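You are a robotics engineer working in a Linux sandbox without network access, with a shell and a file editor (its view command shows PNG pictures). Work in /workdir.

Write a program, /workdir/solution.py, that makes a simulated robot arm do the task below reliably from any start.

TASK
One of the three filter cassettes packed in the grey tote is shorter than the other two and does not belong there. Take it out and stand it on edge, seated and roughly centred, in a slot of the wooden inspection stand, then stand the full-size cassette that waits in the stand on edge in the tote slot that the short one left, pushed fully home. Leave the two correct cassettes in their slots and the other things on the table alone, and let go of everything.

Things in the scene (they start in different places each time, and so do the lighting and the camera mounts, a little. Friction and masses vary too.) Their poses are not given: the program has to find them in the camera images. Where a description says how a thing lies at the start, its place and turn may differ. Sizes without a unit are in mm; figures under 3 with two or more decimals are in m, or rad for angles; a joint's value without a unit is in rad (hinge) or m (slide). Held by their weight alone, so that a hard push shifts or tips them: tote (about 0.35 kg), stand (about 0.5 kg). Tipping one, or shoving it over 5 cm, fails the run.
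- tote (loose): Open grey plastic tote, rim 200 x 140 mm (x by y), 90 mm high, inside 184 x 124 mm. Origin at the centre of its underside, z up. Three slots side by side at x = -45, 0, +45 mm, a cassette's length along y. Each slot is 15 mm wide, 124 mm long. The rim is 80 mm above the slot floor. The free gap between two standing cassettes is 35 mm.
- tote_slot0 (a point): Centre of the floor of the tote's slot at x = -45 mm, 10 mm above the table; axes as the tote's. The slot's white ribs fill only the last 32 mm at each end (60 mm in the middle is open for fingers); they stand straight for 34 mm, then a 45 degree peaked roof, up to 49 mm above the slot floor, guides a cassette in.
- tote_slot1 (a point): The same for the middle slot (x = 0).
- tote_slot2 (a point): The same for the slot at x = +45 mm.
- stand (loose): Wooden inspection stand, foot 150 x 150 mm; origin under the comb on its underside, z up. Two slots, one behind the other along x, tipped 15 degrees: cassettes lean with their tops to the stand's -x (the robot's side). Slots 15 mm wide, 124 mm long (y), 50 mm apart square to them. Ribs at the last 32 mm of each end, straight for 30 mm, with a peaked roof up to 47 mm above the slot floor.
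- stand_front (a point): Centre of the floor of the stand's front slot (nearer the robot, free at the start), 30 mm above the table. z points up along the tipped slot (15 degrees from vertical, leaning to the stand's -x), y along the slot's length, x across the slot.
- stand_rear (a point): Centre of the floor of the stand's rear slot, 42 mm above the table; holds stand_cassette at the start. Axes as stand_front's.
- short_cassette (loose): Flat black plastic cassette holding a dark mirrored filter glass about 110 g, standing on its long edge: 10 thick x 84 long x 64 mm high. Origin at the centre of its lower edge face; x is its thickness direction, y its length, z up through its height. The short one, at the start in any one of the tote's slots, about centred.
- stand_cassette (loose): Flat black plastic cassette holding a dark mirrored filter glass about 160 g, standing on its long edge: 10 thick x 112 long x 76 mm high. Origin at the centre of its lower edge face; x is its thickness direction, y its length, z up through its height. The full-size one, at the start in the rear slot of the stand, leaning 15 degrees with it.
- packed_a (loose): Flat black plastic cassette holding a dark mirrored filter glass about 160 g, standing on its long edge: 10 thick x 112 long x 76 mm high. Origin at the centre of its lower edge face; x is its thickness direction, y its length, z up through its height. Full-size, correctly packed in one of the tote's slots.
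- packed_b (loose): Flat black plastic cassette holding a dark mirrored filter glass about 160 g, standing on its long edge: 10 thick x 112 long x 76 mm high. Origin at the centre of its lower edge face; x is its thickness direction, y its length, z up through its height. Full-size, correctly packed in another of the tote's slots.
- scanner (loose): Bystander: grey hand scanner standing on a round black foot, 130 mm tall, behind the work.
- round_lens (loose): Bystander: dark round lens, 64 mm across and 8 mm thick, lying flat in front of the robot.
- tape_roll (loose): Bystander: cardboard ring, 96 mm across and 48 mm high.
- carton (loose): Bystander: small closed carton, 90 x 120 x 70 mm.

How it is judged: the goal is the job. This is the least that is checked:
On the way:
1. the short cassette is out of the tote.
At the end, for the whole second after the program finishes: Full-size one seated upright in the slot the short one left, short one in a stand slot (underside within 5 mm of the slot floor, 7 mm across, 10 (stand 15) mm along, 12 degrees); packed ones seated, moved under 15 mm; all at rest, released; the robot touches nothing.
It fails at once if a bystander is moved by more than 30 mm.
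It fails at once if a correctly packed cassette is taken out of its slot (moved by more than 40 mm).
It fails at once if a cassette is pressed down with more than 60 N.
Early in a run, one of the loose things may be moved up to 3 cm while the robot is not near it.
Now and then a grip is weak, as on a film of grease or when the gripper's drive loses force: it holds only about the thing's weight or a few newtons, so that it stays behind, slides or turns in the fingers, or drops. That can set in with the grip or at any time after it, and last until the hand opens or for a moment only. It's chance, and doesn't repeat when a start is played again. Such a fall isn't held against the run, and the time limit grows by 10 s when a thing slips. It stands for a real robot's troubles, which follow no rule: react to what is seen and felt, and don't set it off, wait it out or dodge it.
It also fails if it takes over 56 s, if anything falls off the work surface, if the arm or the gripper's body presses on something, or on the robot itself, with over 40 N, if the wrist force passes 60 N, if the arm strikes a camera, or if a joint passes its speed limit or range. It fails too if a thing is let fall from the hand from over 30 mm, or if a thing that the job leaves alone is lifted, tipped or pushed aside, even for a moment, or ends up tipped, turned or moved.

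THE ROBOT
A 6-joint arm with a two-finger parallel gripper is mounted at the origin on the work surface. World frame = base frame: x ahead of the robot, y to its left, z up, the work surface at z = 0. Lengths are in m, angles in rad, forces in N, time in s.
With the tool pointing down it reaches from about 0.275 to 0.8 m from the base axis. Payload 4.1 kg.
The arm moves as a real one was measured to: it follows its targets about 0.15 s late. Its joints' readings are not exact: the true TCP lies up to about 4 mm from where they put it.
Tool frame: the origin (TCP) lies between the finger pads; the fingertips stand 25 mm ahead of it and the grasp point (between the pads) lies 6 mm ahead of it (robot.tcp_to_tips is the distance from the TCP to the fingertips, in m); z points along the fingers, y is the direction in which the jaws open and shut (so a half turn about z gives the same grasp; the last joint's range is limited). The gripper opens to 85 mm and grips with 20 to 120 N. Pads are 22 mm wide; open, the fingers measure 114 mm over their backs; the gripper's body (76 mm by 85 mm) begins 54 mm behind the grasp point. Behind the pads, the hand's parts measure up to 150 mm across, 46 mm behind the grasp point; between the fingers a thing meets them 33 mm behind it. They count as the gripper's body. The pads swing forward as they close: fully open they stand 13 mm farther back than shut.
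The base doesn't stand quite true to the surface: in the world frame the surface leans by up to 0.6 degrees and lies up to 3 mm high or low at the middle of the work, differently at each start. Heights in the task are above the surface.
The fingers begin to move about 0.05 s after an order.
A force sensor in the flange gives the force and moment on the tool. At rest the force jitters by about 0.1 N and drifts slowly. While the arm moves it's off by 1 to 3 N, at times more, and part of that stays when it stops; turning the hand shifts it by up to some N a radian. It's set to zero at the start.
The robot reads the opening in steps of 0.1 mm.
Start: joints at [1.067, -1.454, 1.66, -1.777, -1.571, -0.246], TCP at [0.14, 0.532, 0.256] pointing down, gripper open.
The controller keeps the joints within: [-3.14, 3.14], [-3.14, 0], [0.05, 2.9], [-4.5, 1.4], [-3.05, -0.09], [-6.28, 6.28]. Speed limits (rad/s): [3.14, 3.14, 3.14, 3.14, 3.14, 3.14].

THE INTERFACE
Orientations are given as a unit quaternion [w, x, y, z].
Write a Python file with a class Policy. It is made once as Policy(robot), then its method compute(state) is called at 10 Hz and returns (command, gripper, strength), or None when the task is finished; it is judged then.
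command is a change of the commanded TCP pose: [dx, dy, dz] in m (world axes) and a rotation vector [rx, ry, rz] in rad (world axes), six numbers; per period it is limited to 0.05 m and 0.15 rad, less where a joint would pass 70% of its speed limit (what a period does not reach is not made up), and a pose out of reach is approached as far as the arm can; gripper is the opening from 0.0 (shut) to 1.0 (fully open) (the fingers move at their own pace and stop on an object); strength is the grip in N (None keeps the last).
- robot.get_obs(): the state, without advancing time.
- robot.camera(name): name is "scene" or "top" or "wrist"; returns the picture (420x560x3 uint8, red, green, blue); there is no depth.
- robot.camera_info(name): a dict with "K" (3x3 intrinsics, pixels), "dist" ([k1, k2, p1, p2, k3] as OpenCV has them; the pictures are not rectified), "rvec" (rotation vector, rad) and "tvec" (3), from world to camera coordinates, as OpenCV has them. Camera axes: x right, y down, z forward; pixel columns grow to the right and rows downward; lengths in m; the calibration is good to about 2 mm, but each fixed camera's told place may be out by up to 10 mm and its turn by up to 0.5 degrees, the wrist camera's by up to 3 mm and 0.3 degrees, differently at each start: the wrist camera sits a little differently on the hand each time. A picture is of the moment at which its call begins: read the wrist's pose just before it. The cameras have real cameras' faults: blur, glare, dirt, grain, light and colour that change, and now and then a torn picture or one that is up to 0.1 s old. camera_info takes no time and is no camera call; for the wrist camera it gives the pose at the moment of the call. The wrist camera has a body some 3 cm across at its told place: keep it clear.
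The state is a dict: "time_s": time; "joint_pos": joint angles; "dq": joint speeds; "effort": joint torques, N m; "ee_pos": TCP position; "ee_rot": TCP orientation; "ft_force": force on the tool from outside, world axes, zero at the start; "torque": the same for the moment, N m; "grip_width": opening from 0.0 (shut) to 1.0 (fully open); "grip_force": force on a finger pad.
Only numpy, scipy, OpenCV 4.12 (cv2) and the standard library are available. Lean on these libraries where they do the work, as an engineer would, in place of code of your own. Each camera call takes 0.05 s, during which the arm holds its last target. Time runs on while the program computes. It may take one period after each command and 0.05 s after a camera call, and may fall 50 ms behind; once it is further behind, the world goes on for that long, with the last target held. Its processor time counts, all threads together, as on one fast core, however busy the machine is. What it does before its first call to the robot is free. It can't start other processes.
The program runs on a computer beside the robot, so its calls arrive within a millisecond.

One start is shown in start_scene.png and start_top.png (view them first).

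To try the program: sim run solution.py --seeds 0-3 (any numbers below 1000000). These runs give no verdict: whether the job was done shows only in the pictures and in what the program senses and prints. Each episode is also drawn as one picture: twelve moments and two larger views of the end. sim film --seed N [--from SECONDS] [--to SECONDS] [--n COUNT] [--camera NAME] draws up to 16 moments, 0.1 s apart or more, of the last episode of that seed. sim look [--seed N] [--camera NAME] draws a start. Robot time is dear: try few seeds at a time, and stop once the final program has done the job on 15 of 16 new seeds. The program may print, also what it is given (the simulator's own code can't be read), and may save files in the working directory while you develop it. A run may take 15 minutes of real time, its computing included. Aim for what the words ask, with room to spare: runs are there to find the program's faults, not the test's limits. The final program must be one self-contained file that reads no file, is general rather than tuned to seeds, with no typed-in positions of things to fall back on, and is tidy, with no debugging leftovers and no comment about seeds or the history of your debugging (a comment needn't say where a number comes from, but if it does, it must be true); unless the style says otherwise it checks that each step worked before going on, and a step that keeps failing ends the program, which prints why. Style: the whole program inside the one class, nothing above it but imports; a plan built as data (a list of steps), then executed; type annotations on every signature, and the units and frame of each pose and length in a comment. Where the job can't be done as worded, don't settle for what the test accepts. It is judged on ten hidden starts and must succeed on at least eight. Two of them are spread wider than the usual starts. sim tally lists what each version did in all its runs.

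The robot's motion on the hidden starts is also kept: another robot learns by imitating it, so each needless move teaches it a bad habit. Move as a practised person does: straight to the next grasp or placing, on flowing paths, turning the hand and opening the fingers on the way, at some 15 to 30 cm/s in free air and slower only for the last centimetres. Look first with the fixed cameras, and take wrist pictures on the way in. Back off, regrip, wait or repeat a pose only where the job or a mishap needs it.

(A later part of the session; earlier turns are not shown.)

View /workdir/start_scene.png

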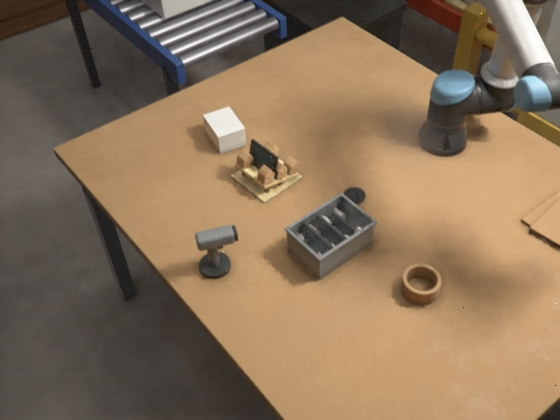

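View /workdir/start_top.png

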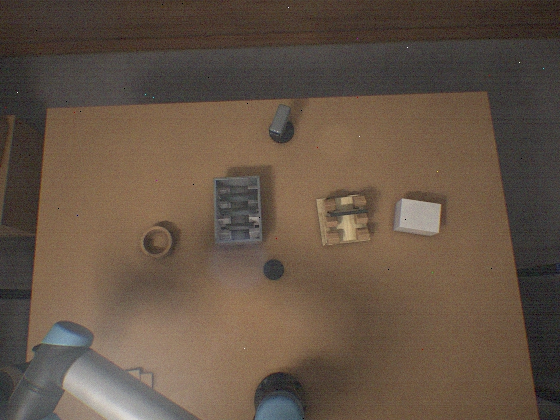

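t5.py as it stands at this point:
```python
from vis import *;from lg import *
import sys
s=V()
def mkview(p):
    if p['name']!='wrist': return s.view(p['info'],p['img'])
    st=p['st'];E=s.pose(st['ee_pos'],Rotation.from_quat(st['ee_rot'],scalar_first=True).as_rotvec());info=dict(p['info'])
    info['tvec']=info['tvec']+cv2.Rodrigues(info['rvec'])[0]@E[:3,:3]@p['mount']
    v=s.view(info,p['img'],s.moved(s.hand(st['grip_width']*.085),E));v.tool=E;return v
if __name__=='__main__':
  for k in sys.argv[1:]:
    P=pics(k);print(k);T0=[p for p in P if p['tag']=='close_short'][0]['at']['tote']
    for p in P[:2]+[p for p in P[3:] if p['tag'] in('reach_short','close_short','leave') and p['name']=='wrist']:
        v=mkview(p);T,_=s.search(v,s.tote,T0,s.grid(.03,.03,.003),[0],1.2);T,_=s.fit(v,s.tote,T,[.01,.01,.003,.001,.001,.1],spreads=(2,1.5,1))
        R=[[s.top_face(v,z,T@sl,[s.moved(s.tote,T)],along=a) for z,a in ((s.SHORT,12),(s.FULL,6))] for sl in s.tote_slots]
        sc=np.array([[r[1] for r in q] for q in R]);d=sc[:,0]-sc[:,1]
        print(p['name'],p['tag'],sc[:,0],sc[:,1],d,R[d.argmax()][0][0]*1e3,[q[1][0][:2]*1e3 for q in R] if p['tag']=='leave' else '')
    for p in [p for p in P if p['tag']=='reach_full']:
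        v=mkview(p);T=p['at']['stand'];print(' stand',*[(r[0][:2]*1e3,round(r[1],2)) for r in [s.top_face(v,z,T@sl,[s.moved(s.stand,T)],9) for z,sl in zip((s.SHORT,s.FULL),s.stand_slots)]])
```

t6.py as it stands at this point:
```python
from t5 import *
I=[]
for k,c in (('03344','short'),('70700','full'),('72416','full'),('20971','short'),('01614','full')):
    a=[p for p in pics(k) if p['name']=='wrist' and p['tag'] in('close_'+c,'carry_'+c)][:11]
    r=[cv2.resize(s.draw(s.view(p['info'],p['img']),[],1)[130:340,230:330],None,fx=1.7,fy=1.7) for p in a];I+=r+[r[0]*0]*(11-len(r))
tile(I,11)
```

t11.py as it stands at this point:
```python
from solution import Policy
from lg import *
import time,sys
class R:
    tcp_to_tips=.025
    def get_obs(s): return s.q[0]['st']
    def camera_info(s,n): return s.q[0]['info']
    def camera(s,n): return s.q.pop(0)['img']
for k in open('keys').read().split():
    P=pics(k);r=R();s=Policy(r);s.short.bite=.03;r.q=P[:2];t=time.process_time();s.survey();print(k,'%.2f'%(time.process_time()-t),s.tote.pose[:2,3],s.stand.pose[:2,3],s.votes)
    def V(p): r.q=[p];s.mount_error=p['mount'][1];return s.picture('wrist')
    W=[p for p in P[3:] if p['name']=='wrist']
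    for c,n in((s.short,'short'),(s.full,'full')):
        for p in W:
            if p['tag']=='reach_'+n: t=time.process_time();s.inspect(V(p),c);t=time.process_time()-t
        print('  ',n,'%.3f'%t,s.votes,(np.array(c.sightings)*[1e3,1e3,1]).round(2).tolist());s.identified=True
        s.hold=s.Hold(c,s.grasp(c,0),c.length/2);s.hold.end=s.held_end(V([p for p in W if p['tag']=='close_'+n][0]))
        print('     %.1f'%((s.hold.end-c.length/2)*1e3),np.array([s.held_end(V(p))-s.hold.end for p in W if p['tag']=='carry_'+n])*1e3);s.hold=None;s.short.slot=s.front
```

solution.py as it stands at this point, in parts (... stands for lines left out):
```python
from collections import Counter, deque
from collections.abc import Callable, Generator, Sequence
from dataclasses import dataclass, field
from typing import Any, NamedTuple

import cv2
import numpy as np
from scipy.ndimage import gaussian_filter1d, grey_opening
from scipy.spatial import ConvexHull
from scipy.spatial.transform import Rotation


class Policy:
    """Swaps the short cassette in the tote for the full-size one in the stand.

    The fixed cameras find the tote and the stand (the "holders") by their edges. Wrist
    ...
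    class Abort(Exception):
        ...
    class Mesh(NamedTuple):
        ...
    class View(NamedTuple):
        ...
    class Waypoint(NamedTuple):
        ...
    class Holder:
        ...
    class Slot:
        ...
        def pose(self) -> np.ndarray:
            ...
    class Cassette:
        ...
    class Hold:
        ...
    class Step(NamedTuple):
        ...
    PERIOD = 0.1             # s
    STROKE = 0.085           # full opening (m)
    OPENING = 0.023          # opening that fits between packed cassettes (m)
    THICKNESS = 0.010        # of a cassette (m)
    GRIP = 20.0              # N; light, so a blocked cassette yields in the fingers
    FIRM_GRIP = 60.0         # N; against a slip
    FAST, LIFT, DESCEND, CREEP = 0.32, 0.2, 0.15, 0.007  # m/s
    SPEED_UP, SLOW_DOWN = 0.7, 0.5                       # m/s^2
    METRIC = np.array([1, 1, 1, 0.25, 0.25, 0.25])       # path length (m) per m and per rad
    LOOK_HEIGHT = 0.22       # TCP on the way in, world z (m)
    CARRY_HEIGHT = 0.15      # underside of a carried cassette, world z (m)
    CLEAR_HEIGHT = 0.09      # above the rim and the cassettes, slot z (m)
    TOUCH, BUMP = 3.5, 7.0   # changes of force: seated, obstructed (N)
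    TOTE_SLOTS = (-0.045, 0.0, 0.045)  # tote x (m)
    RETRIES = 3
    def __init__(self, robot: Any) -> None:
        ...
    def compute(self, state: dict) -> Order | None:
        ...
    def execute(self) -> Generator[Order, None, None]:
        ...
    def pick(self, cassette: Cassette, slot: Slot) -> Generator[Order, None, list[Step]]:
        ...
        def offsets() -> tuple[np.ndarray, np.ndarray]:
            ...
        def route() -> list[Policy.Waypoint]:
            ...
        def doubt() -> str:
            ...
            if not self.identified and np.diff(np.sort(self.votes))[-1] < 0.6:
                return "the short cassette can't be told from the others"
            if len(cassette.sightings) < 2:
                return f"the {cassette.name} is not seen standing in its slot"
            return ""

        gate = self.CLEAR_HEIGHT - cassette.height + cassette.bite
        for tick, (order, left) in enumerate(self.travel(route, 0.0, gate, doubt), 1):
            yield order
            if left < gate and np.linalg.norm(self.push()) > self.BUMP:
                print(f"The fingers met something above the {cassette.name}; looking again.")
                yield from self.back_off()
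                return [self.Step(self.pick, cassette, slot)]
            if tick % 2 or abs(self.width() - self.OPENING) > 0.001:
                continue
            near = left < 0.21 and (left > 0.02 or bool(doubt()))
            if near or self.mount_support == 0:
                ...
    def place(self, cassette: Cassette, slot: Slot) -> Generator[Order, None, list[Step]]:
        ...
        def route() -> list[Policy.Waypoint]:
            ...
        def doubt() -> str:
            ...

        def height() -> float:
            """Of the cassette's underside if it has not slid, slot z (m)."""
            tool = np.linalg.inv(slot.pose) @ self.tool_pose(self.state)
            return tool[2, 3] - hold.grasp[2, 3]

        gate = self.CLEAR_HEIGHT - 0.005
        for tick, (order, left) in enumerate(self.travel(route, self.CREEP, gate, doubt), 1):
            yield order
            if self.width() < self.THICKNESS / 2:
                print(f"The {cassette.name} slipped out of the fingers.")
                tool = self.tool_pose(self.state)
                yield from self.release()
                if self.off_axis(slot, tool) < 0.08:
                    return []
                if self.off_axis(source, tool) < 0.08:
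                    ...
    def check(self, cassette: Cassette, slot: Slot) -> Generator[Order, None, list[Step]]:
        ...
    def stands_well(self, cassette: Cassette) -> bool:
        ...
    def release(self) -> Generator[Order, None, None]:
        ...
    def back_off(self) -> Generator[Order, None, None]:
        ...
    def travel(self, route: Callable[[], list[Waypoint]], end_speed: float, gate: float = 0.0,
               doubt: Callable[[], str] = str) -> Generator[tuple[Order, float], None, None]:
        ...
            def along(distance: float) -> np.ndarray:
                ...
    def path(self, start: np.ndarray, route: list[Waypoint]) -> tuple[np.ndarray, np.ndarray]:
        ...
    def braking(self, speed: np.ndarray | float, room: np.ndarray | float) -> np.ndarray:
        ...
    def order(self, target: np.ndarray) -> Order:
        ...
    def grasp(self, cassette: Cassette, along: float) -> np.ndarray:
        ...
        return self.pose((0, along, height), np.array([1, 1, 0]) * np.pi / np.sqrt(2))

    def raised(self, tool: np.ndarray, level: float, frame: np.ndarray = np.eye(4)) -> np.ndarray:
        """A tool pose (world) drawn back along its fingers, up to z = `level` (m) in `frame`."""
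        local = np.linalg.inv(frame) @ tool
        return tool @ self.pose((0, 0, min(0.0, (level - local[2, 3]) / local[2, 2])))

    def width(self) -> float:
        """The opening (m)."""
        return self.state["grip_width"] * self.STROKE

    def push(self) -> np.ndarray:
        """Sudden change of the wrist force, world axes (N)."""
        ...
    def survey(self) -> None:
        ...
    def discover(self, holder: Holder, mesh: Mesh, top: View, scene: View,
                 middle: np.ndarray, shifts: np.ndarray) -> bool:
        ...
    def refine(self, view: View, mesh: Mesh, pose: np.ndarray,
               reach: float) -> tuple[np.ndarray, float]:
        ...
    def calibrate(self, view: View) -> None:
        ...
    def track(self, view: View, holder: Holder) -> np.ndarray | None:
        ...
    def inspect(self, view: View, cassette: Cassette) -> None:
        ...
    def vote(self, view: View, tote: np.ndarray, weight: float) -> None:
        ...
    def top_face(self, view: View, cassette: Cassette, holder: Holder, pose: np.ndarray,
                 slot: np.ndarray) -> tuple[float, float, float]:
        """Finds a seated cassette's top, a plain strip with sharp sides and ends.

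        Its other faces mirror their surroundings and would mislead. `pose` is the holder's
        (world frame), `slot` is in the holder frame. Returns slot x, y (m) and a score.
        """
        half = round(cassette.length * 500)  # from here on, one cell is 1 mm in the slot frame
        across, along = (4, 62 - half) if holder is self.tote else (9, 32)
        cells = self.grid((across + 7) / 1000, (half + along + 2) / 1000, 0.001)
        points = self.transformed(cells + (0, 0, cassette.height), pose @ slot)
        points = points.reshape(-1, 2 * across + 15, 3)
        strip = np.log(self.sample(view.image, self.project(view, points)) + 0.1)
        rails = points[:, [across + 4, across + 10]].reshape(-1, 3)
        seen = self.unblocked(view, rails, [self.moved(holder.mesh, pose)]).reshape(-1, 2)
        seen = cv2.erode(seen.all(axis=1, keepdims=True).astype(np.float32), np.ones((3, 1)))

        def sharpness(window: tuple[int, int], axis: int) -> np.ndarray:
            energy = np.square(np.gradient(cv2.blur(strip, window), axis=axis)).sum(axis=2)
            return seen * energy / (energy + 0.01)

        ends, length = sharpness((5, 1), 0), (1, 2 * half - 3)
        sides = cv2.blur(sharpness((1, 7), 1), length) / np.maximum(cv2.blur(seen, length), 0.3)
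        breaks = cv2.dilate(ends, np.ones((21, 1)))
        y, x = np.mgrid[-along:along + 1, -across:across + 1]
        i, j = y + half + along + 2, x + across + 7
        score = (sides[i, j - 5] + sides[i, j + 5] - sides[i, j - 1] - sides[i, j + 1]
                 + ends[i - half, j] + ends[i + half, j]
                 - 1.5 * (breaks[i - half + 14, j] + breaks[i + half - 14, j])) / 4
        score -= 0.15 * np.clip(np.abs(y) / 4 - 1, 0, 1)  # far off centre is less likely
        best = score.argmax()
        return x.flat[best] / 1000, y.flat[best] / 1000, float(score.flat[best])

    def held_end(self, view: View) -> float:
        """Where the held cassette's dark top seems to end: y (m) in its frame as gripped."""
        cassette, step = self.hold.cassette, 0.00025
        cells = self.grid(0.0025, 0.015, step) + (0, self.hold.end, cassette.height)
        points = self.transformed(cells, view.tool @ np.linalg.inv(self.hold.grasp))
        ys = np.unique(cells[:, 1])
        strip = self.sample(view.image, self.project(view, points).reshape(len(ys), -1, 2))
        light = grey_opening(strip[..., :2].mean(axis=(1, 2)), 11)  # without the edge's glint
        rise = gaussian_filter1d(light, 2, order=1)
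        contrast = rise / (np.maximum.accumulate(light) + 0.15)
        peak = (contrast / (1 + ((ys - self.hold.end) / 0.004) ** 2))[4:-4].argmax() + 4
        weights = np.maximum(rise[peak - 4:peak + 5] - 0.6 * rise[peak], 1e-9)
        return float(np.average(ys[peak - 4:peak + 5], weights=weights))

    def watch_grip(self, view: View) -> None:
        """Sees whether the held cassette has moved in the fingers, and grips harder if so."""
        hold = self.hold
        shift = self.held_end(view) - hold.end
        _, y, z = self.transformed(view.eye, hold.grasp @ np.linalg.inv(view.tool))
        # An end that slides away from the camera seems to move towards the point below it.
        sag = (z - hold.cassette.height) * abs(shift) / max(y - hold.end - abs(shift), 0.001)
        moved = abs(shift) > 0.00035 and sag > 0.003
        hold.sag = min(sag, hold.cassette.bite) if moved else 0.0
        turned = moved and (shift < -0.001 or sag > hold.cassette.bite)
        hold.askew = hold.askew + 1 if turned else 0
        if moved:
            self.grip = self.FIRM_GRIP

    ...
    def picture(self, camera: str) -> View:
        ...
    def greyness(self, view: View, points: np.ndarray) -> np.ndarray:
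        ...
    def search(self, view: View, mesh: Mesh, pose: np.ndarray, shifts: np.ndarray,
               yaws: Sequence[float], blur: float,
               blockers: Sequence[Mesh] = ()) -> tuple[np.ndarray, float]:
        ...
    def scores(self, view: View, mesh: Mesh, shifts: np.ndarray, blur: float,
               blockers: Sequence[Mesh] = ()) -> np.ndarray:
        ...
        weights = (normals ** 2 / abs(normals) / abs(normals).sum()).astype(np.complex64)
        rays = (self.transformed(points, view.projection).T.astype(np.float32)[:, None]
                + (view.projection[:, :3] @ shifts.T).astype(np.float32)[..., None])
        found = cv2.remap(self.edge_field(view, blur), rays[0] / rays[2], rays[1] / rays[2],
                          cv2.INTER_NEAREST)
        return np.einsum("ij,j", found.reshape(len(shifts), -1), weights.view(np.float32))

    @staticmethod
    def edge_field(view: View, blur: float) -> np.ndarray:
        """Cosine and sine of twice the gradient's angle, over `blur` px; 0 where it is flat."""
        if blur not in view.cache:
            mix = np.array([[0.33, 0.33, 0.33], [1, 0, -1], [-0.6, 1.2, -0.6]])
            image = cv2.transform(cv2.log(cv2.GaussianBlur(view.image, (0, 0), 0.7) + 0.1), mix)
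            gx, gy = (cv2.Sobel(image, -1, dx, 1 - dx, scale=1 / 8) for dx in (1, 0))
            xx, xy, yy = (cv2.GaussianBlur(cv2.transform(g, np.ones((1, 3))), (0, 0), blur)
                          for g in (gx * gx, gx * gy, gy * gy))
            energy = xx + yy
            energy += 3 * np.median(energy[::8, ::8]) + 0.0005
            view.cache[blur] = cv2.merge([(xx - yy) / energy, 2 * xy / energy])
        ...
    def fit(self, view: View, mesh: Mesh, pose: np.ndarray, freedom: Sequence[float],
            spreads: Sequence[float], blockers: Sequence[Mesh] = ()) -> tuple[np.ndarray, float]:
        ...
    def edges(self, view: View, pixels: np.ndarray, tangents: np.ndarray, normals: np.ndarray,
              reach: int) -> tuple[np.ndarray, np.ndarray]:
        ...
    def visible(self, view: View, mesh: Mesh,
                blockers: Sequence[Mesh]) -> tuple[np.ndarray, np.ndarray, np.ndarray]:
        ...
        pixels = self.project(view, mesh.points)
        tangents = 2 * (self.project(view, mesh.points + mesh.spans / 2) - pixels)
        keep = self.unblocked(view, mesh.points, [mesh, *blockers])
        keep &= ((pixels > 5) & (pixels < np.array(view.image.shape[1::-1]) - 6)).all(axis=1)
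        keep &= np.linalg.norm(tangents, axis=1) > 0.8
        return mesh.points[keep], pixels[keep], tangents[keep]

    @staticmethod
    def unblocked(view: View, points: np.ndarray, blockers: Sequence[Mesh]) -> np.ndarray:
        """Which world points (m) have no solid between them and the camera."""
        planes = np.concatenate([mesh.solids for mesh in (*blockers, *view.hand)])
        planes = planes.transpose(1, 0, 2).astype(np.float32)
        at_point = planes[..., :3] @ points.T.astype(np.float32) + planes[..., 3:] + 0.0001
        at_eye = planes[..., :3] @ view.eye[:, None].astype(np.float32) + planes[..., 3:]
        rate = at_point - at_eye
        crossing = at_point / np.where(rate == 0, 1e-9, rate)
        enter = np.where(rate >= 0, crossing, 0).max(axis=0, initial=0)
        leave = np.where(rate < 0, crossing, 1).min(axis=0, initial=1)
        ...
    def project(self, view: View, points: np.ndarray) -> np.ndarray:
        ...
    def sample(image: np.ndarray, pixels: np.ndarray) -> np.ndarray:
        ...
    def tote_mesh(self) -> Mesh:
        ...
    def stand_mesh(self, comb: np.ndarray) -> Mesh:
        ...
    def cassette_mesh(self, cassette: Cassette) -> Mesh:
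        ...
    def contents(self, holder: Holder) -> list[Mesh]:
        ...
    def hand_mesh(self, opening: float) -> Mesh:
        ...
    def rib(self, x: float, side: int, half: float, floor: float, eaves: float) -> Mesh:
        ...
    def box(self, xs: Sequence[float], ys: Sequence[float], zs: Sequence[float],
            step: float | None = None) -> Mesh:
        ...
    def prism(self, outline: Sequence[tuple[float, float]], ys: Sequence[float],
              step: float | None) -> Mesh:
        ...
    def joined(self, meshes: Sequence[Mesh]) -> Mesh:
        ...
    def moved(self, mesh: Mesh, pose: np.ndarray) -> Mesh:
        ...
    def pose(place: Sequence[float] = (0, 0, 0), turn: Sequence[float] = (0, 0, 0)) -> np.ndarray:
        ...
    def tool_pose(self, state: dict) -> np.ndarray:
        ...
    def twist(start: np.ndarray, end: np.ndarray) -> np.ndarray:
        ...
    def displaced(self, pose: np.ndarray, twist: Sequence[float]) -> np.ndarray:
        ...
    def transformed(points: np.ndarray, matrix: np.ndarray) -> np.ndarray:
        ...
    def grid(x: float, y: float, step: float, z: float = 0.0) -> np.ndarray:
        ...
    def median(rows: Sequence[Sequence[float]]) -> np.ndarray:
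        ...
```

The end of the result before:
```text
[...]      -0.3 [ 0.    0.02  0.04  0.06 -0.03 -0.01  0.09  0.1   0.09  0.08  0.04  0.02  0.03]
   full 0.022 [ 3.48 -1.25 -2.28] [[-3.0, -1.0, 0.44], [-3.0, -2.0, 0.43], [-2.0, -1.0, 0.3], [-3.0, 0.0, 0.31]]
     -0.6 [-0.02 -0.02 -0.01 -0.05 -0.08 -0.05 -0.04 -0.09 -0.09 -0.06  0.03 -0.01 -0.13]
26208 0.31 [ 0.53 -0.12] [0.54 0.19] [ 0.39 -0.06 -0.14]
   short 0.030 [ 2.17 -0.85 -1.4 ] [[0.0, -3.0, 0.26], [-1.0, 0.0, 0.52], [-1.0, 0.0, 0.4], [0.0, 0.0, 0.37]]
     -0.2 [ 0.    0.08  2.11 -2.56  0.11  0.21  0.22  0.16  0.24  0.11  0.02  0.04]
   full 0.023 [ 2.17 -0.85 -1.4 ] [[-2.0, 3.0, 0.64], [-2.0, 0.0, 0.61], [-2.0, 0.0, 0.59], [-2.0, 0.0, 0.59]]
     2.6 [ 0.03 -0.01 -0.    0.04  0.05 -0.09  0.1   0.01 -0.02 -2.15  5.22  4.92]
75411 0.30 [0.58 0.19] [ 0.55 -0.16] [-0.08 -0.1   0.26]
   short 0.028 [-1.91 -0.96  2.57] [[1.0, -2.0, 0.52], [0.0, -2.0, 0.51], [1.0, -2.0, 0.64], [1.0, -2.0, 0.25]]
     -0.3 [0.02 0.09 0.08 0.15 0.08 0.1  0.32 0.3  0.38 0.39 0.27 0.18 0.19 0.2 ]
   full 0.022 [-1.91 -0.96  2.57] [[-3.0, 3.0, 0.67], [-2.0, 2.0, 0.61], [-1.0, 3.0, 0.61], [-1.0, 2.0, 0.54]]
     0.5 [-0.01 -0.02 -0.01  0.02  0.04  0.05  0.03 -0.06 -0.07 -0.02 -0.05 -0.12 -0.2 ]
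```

```bash
cd /workdir; cat > t6.py <<'E'
from t5 import *
I=[]
for k,c,y in (('76710','short',160),('76710','full',135),('26208','short',160),('26208','full',135)):
    a=[p for p in pics(k) if p['name']=='wrist' and p['tag'] in('close_'+c,'carry_'+c)][:12]
    r=[s.draw(s.view(p['info'],p['img']),[],4)[y*4:y*4+260,262*4:302*4] for p in a];I+=r+[r[0]*0]*(12-len(r))
tile(I,12);A=cv2.imread('v.png')
a=[p for p in pics('20971') if p['tag']=='reach_short'][-3:]
B=np.hstack([s.draw(s.view(p['info'],p['img']),[],3)[380:950,600:1240] for p in a]);print(a[1]['img'][200,265:300,1],a[1]['img'][140:300:3,281,1],a[1]['img'][:240].mean())
cv2.imwrite('v.png',np.vstack([A,B]))
E
python3 t6.py
```

View /workdir/v.png

```text
[25 28 26 13  0  3  4  4  4  4  3  1  0  0  0  8  6  4  7  3  3 10 10 10 14 12 14 15 15 18 19 20 20 21 20] [40 40 43 30 28 12  0  0  0  0  0  0  0  0  0  0  0  0  0  3  6  8  6  9  9 10  8  8  6  2  0  0  0  0  0  0  0  0  0  0  0  0  0  0  0  1  9 12  9  4 10  4  2  0] 47.5109375
```

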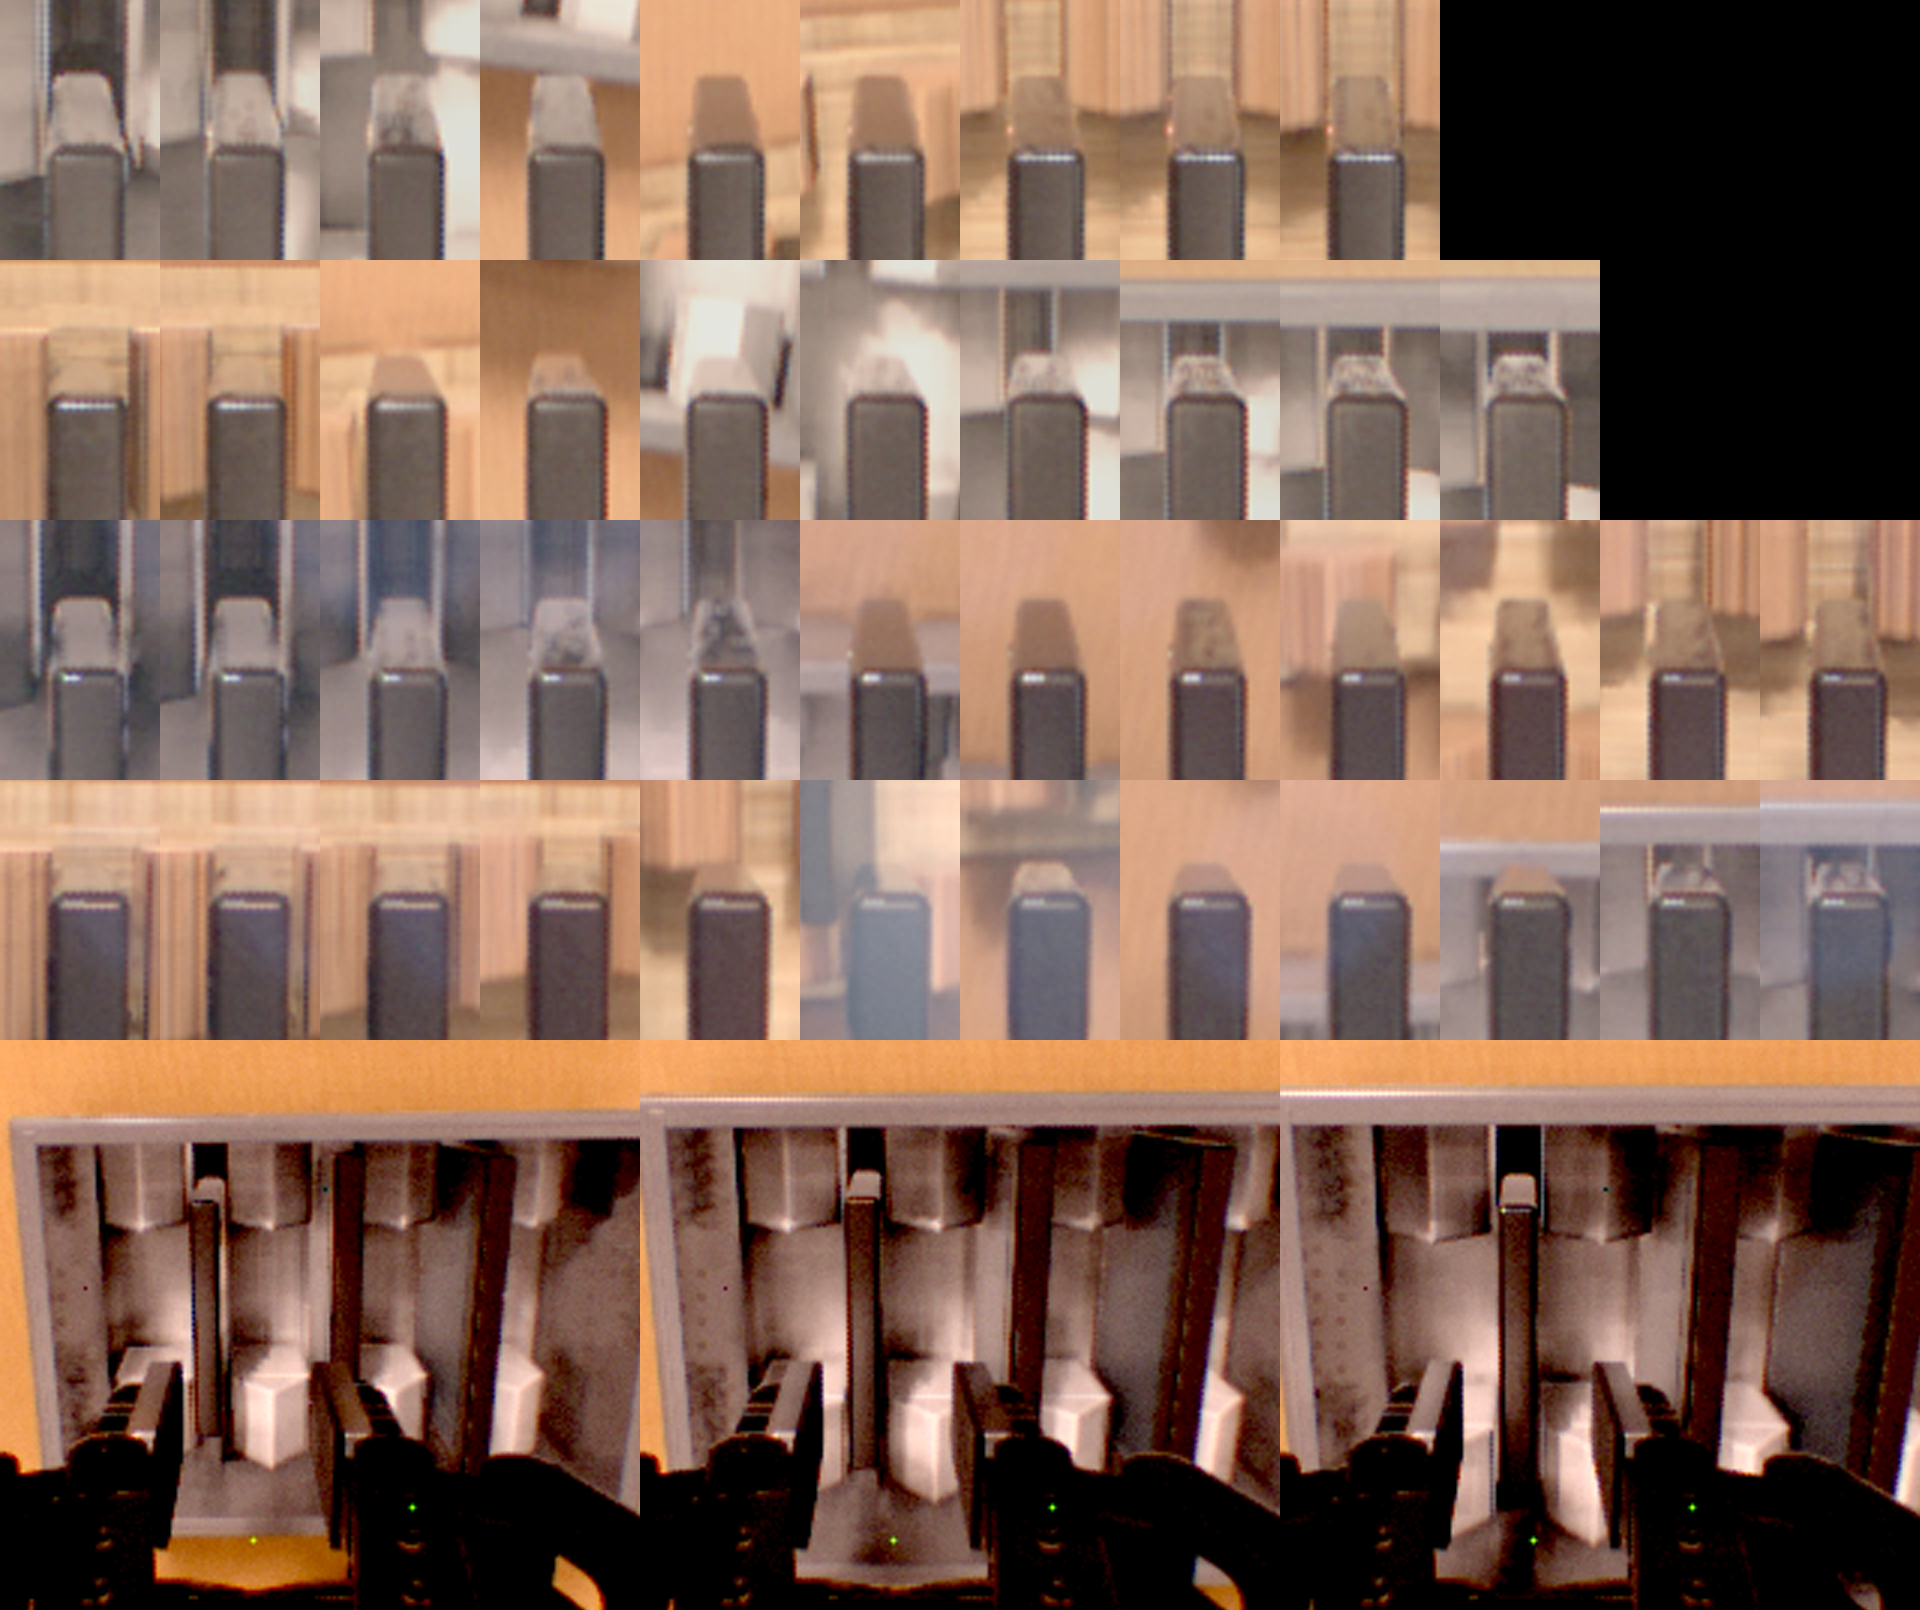

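```bash
cd /workdir; python3 - <<'E'
t=open('solution.py').read()
a=t.index("        light = grey_opening");b=t.index("    def watch_grip")
t=t[:a]+'''        light = strip[..., :2].mean(axis=(1, 2))
        rise = gaussian_filter1d(light, 2, order=1)
        best, end = 0.0, ys[0]
        for i in find_peaks(rise[8:-12], height=0)[0] + 8:
            dark, bright = light[i - 6:i].min(), light[i + 3:i + 11].min()  # a glint is narrower
            miss = abs(ys[i] - self.hold.end)
            likelihood = 1 / (1 + (miss / 0.004) ** 2) + 2 * (miss < 0.0006)
            merit = likelihood * (bright - dark) / (bright + dark + 0.3)
            if merit > best:
                weights = np.maximum(rise[i - 3:i + 4] - 0.7 * rise[i], 0)
                best, end = merit, np.average(ys[i - 3:i + 4], weights=weights + 1e-12)
        return float(end)

'''+t[b:]
t=t.replace("import gaussian_filter1d, grey_opening\n","import gaussian_filter1d\nfrom scipy.signal import find_peaks\n")
t=t.replace('''    def width(self)''','''    @staticmethod
    def off_axis(slot: Slot, tool: np.ndarray) -> float:
        """Distance (m) of a tool pose (world frame) from the slot's z axis."""
        return float(np.hypot(*(np.linalg.inv(slot.pose) @ tool)[:2, 3]))

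    def width(self)''')
t=t.replace('''gate, doubt), 1):
            yield order
            if left < gate and np.linalg''','''gate, doubt), 1):
            self.identified = self.identified or left < gate - 0.001
            yield order
            if left < gate and np.linalg''')
t=t.replace("points)) + 0.1)","points)) + 0.2)")
open('solution.py','w').write(t)
E
OPENBLAS_NUM_THREADS=1 python3 t11.py | cut -c1-150
```

```text
76710 0.39 [0.5  0.24] [ 0.51 -0.07] [-0.03 -0.08  0.17]
   short 0.028 [-1.25 -0.59  2.14] [[0.0, -1.0, 0.51], [1.0, -1.0, 0.56], [0.0, -1.0, 0.56], [0.0, -1.0, 0.48]]
     0.4 [-0.01  0.01 -0.11  0.22  0.21  0.23  0.22  0.18]
   full 0.023 [-1.25 -0.59  2.14] [[-2.0, 1.0, 0.61], [-2.0, 1.0, 0.53], [-2.0, -2.0, 0.6], [-2.0, 0.0, 0.55]]
     0.2 [ 0.03  0.07 -0.12 -0.09 -0.03 -0.02 -0.11 -0.11 -0.12]
66949 0.36 [ 0.61 -0.09] [0.62 0.28] [-0.05  0.32 -0.11]
   short 0.030 [-0.31  2.18 -0.31] [[0.0, -1.0, 0.53], [0.0, -1.0, 0.43], [0.0, -1.0, 0.49]]
     0.3 [0.08 0.13 0.09 0.11 0.05 0.07 0.1  0.08 0.04 0.08]
   full 0.022 [-0.31  2.18 -0.31] [[-3.0, 3.0, 0.52], [-3.0, 3.0, 0.42], [-3.0, 3.0, 0.4], [-3.0, 1.0, 0.37]]
     -0.1 [ 0.02  0.08  0.01 -0.04 -0.06  0.    0.06  0.03  0.03  0.01]
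92199 0.29 [0.51 0.06] [ 0.53 -0.25] [ 0.38 -0.08 -0.01]
   short 0.031 [ 2.62 -0.68 -1.32] [[-1.0, -2.0, 0.54], [0.0, 1.0, 0.46], [-1.0, 1.0, 0.6], [0.0, -1.0, 0.59]]
     8.4 [0.11 0.26 0.4  0.18 0.13 0.11 0.12 0.14 0.15]
   full 0.022 [ 2.62 -0.68 -1.32] [[-3.0, 0.0, 0.66], [-3.0, 0.0, 0.63], [-3.0, 0.0, 0.59], [-3.0, 0.0, 0.55]]
     0.6 [-0.02  0.02  0.11  0.11  0.04 -0.07 -0.07 -0.07 -0.06]
72416 0.29 [ 0.46 -0.09] [0.46 0.23] [-0.1  -0.15  0.66]
   short 0.026 [-1.26 -0.78  2.43] [[-1.0, -2.0, 0.15], [0.0, 0.0, 0.6], [0.0, 0.0, 0.69], [0.0, 1.0, 0.63]]
     -0.1 [-0.01 -0.15  0.27  0.   -0.01  0.09  0.08  0.1   0.05  0.02 -0.06 -0.08  0.  ]
   full 0.021 [-1.26 -0.78  2.43] [[-3.0, -2.0, 0.59], [-3.0, -2.0, 0.63], [-3.0, -2.0, 0.48], [-2.0, -2.0, 0.36]]
     0.3 [ 0.01 -0.   -0.01 -0.04 -0.03 -0.01 -0.05 -0.03 -0.07  0.   -0.02  0.   -0.01]
03344 0.26 [0.62 0.25] [ 0.59 -0.1 ] [-0.09 -0.08  0.41]
   short 0.028 [-1.08 -0.89  3.68] [[0.0, -1.0, 0.54], [1.0, -2.0, 0.63], [1.0, -1.0, 0.74], [0.0, -2.0, 0.8]]
     0.2 [-0.    0.03  0.02 -0.02 -0.04 -0.03  0.09  0.09  0.04  0.01  0.04  0.05  1.34]
   full 0.021 [-1.08 -0.89  3.68] [[-3.0, -2.0, 0.54], [-3.0, -3.0, 0.58], [-2.0, -3.0, 0.63], [-2.0, -2.0, 0.58]]
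     -0.0 [ 0.01  0.02 -0.    0.07  0.1   0.13  0.1   0.04  0.1   0.13  0.13  0.11 -0.01]
20971 0.29 [ 0.49 -0.29] [0.54 0.07] [ 0.15 -0.13 -0.12]
   short 0.027 [ 1.44 -0.64 -1.19] [[-1.0, 2.0, 0.4], [0.0, 1.0, 0.31], [-1.0, 1.0, 0.28], [0.0, 0.0, 0.13]]
     -1.0 [0.06 0.14 0.26 0.19 0.23 0.3  0.28 0.32 0.29 0.33 0.27 0.11 0.09 0.09]
   full 0.020 [ 1.44 -0.64 -1.19] [[-3.0, -4.0, 0.6], [-3.0, -4.0, 0.56], [-3.0, -4.0, 0.56], [-3.0, -4.0, 0.35]]
     0.3 [-0.    0.    0.02  0.02 -0.01 -0.   -0.01 -0.01 -0.04  0.    0.02  0.01 -0.   -0.03]
01614 0.24 [0.52 0.23] [ 0.56 -0.1 ] [0.37 0.03 0.03]
   short 0.028 [ 2.2  -0.54 -1.3 ] [[1.0, -2.0, 0.3], [0.0, -2.0, 0.43], [0.0, -3.0, 0.34], [0.0, -4.0, 0.42]]
     0.3 [-0.02 -0.09 -0.09 -0.03 -0.09 -0.07  0.07  0.06  0.04 -0.16 -0.09  0.09]
   full 0.019 [ 2.2  -0.54 -1.3 ] [[-3.0, 0.0, 0.34], [-3.0, 0.0, 0.44], [-3.0, 0.0, 0.42]]
     0.1 [0.   0.03 0.04 0.07 0.11 0.09 0.12 0.07 0.08 0.15 0.13 0.06]
70700 0.23 [ 0.58 -0.15] [0.6  0.19] [-0.14 -0.13  0.23]
   short 0.028 [-1.37 -0.71  2.18] [[-1.0, 2.0, 0.5], [0.0, 0.0, 0.53], [0.0, 1.0, 0.71], [0.0, 0.0, 0.65]]
     0.5 [ 0.02  0.02  0.08  0.02  0.07  0.06  0.1   0.03  0.04  0.05  0.02 -0.   -0.01]
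   full 0.021 [-1.37 -0.71  2.18] [[-3.0, -3.0, 0.46], [-3.0, -3.0, 0.54], [-3.0, -3.0, 0.44], [-3.0, -3.0, 0.56]]
     -0.2 [0.01 0.92 0.96 0.93 0.9  0.91 0.86 0.9  0.88 0.94 0.94 0.93 0.85]
78560 0.25 [0.56 0.14] [ 0.6  -0.24] [ 0.6  -0.32 -0.24]
   short 0.029 [ 3.46 -1.29 -2.3 ] [[1.0, -3.0, 0.47], [0.0, -2.0, 0.75], [0.0, -2.0, 0.79], [0.0, -1.0, 0.65]]
     -0.3 [ 0.    0.04  0.05  0.06 -0.03  0.    0.08  0.08  0.08  0.07  0.04  0.03  0.02]
   full 0.021 [ 3.46 -1.29 -2.3 ] [[-3.0, -1.0, 0.51], [-3.0, -2.0, 0.49], [-2.0, -1.0, 0.32], [-3.0, 0.0, 0.4]]
     -0.6 [-0.01 -0.01 -0.   -0.05 -0.08 -0.06 -0.04 -0.1  -0.1  -0.06  0.03  0.   -0.03]
26208 0.29 [ 0.53 -0.12] [0.54 0.19] [ 0.38 -0.06 -0.12]
   short 0.027 [ 2.08 -0.81 -1.29] [[0.0, -3.0, 0.28], [-1.0, 0.0, 0.51], [-1.0, 0.0, 0.41], [0.0, 0.0, 0.41]]
     -0.0 [ 0.01  0.03  2.07 -2.24  0.2   0.41  0.25  0.12  0.21  0.06 -0.01 -0.  ]
   full 0.020 [ 2.08 -0.81 -1.29] [[-3.0, 0.0, 0.64], [-2.0, 0.0, 0.62], [-2.0, 0.0, 0.61], [-2.0, 0.0, 0.59]]
     0.3 [2.37 2.32 0.03 0.03 0.06 0.06 0.12 0.18 0.23 0.24 0.24 0.24]
75411 0.28 [0.58 0.19] [ 0.55 -0.16] [-0.08 -0.11  0.25]
   short 0.028 [-1.83 -0.94  2.59] [[1.0, -2.0, 0.52], [0.0, -1.0, 0.5], [1.0, -2.0, 0.62], [1.0, -2.0, 0.27]]
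     -0.3 [-0.    0.05  0.04  0.12  0.06  0.07  0.27  0.25  0.4   0.53  0.44  0.3   0.28  0.27]
   full 0.022 [-1.83 -0.94  2.59] [[-3.0, 3.0, 0.67], [-3.0, 2.0, 0.61], [-1.0, 3.0, 0.62], [-1.0, 2.0, 0.56]]
     0.5 [-0.   -0.01  0.    0.05  0.03  0.03  0.   -0.1  -0.11 -0.05 -0.06 -0.06 -0.13]
```

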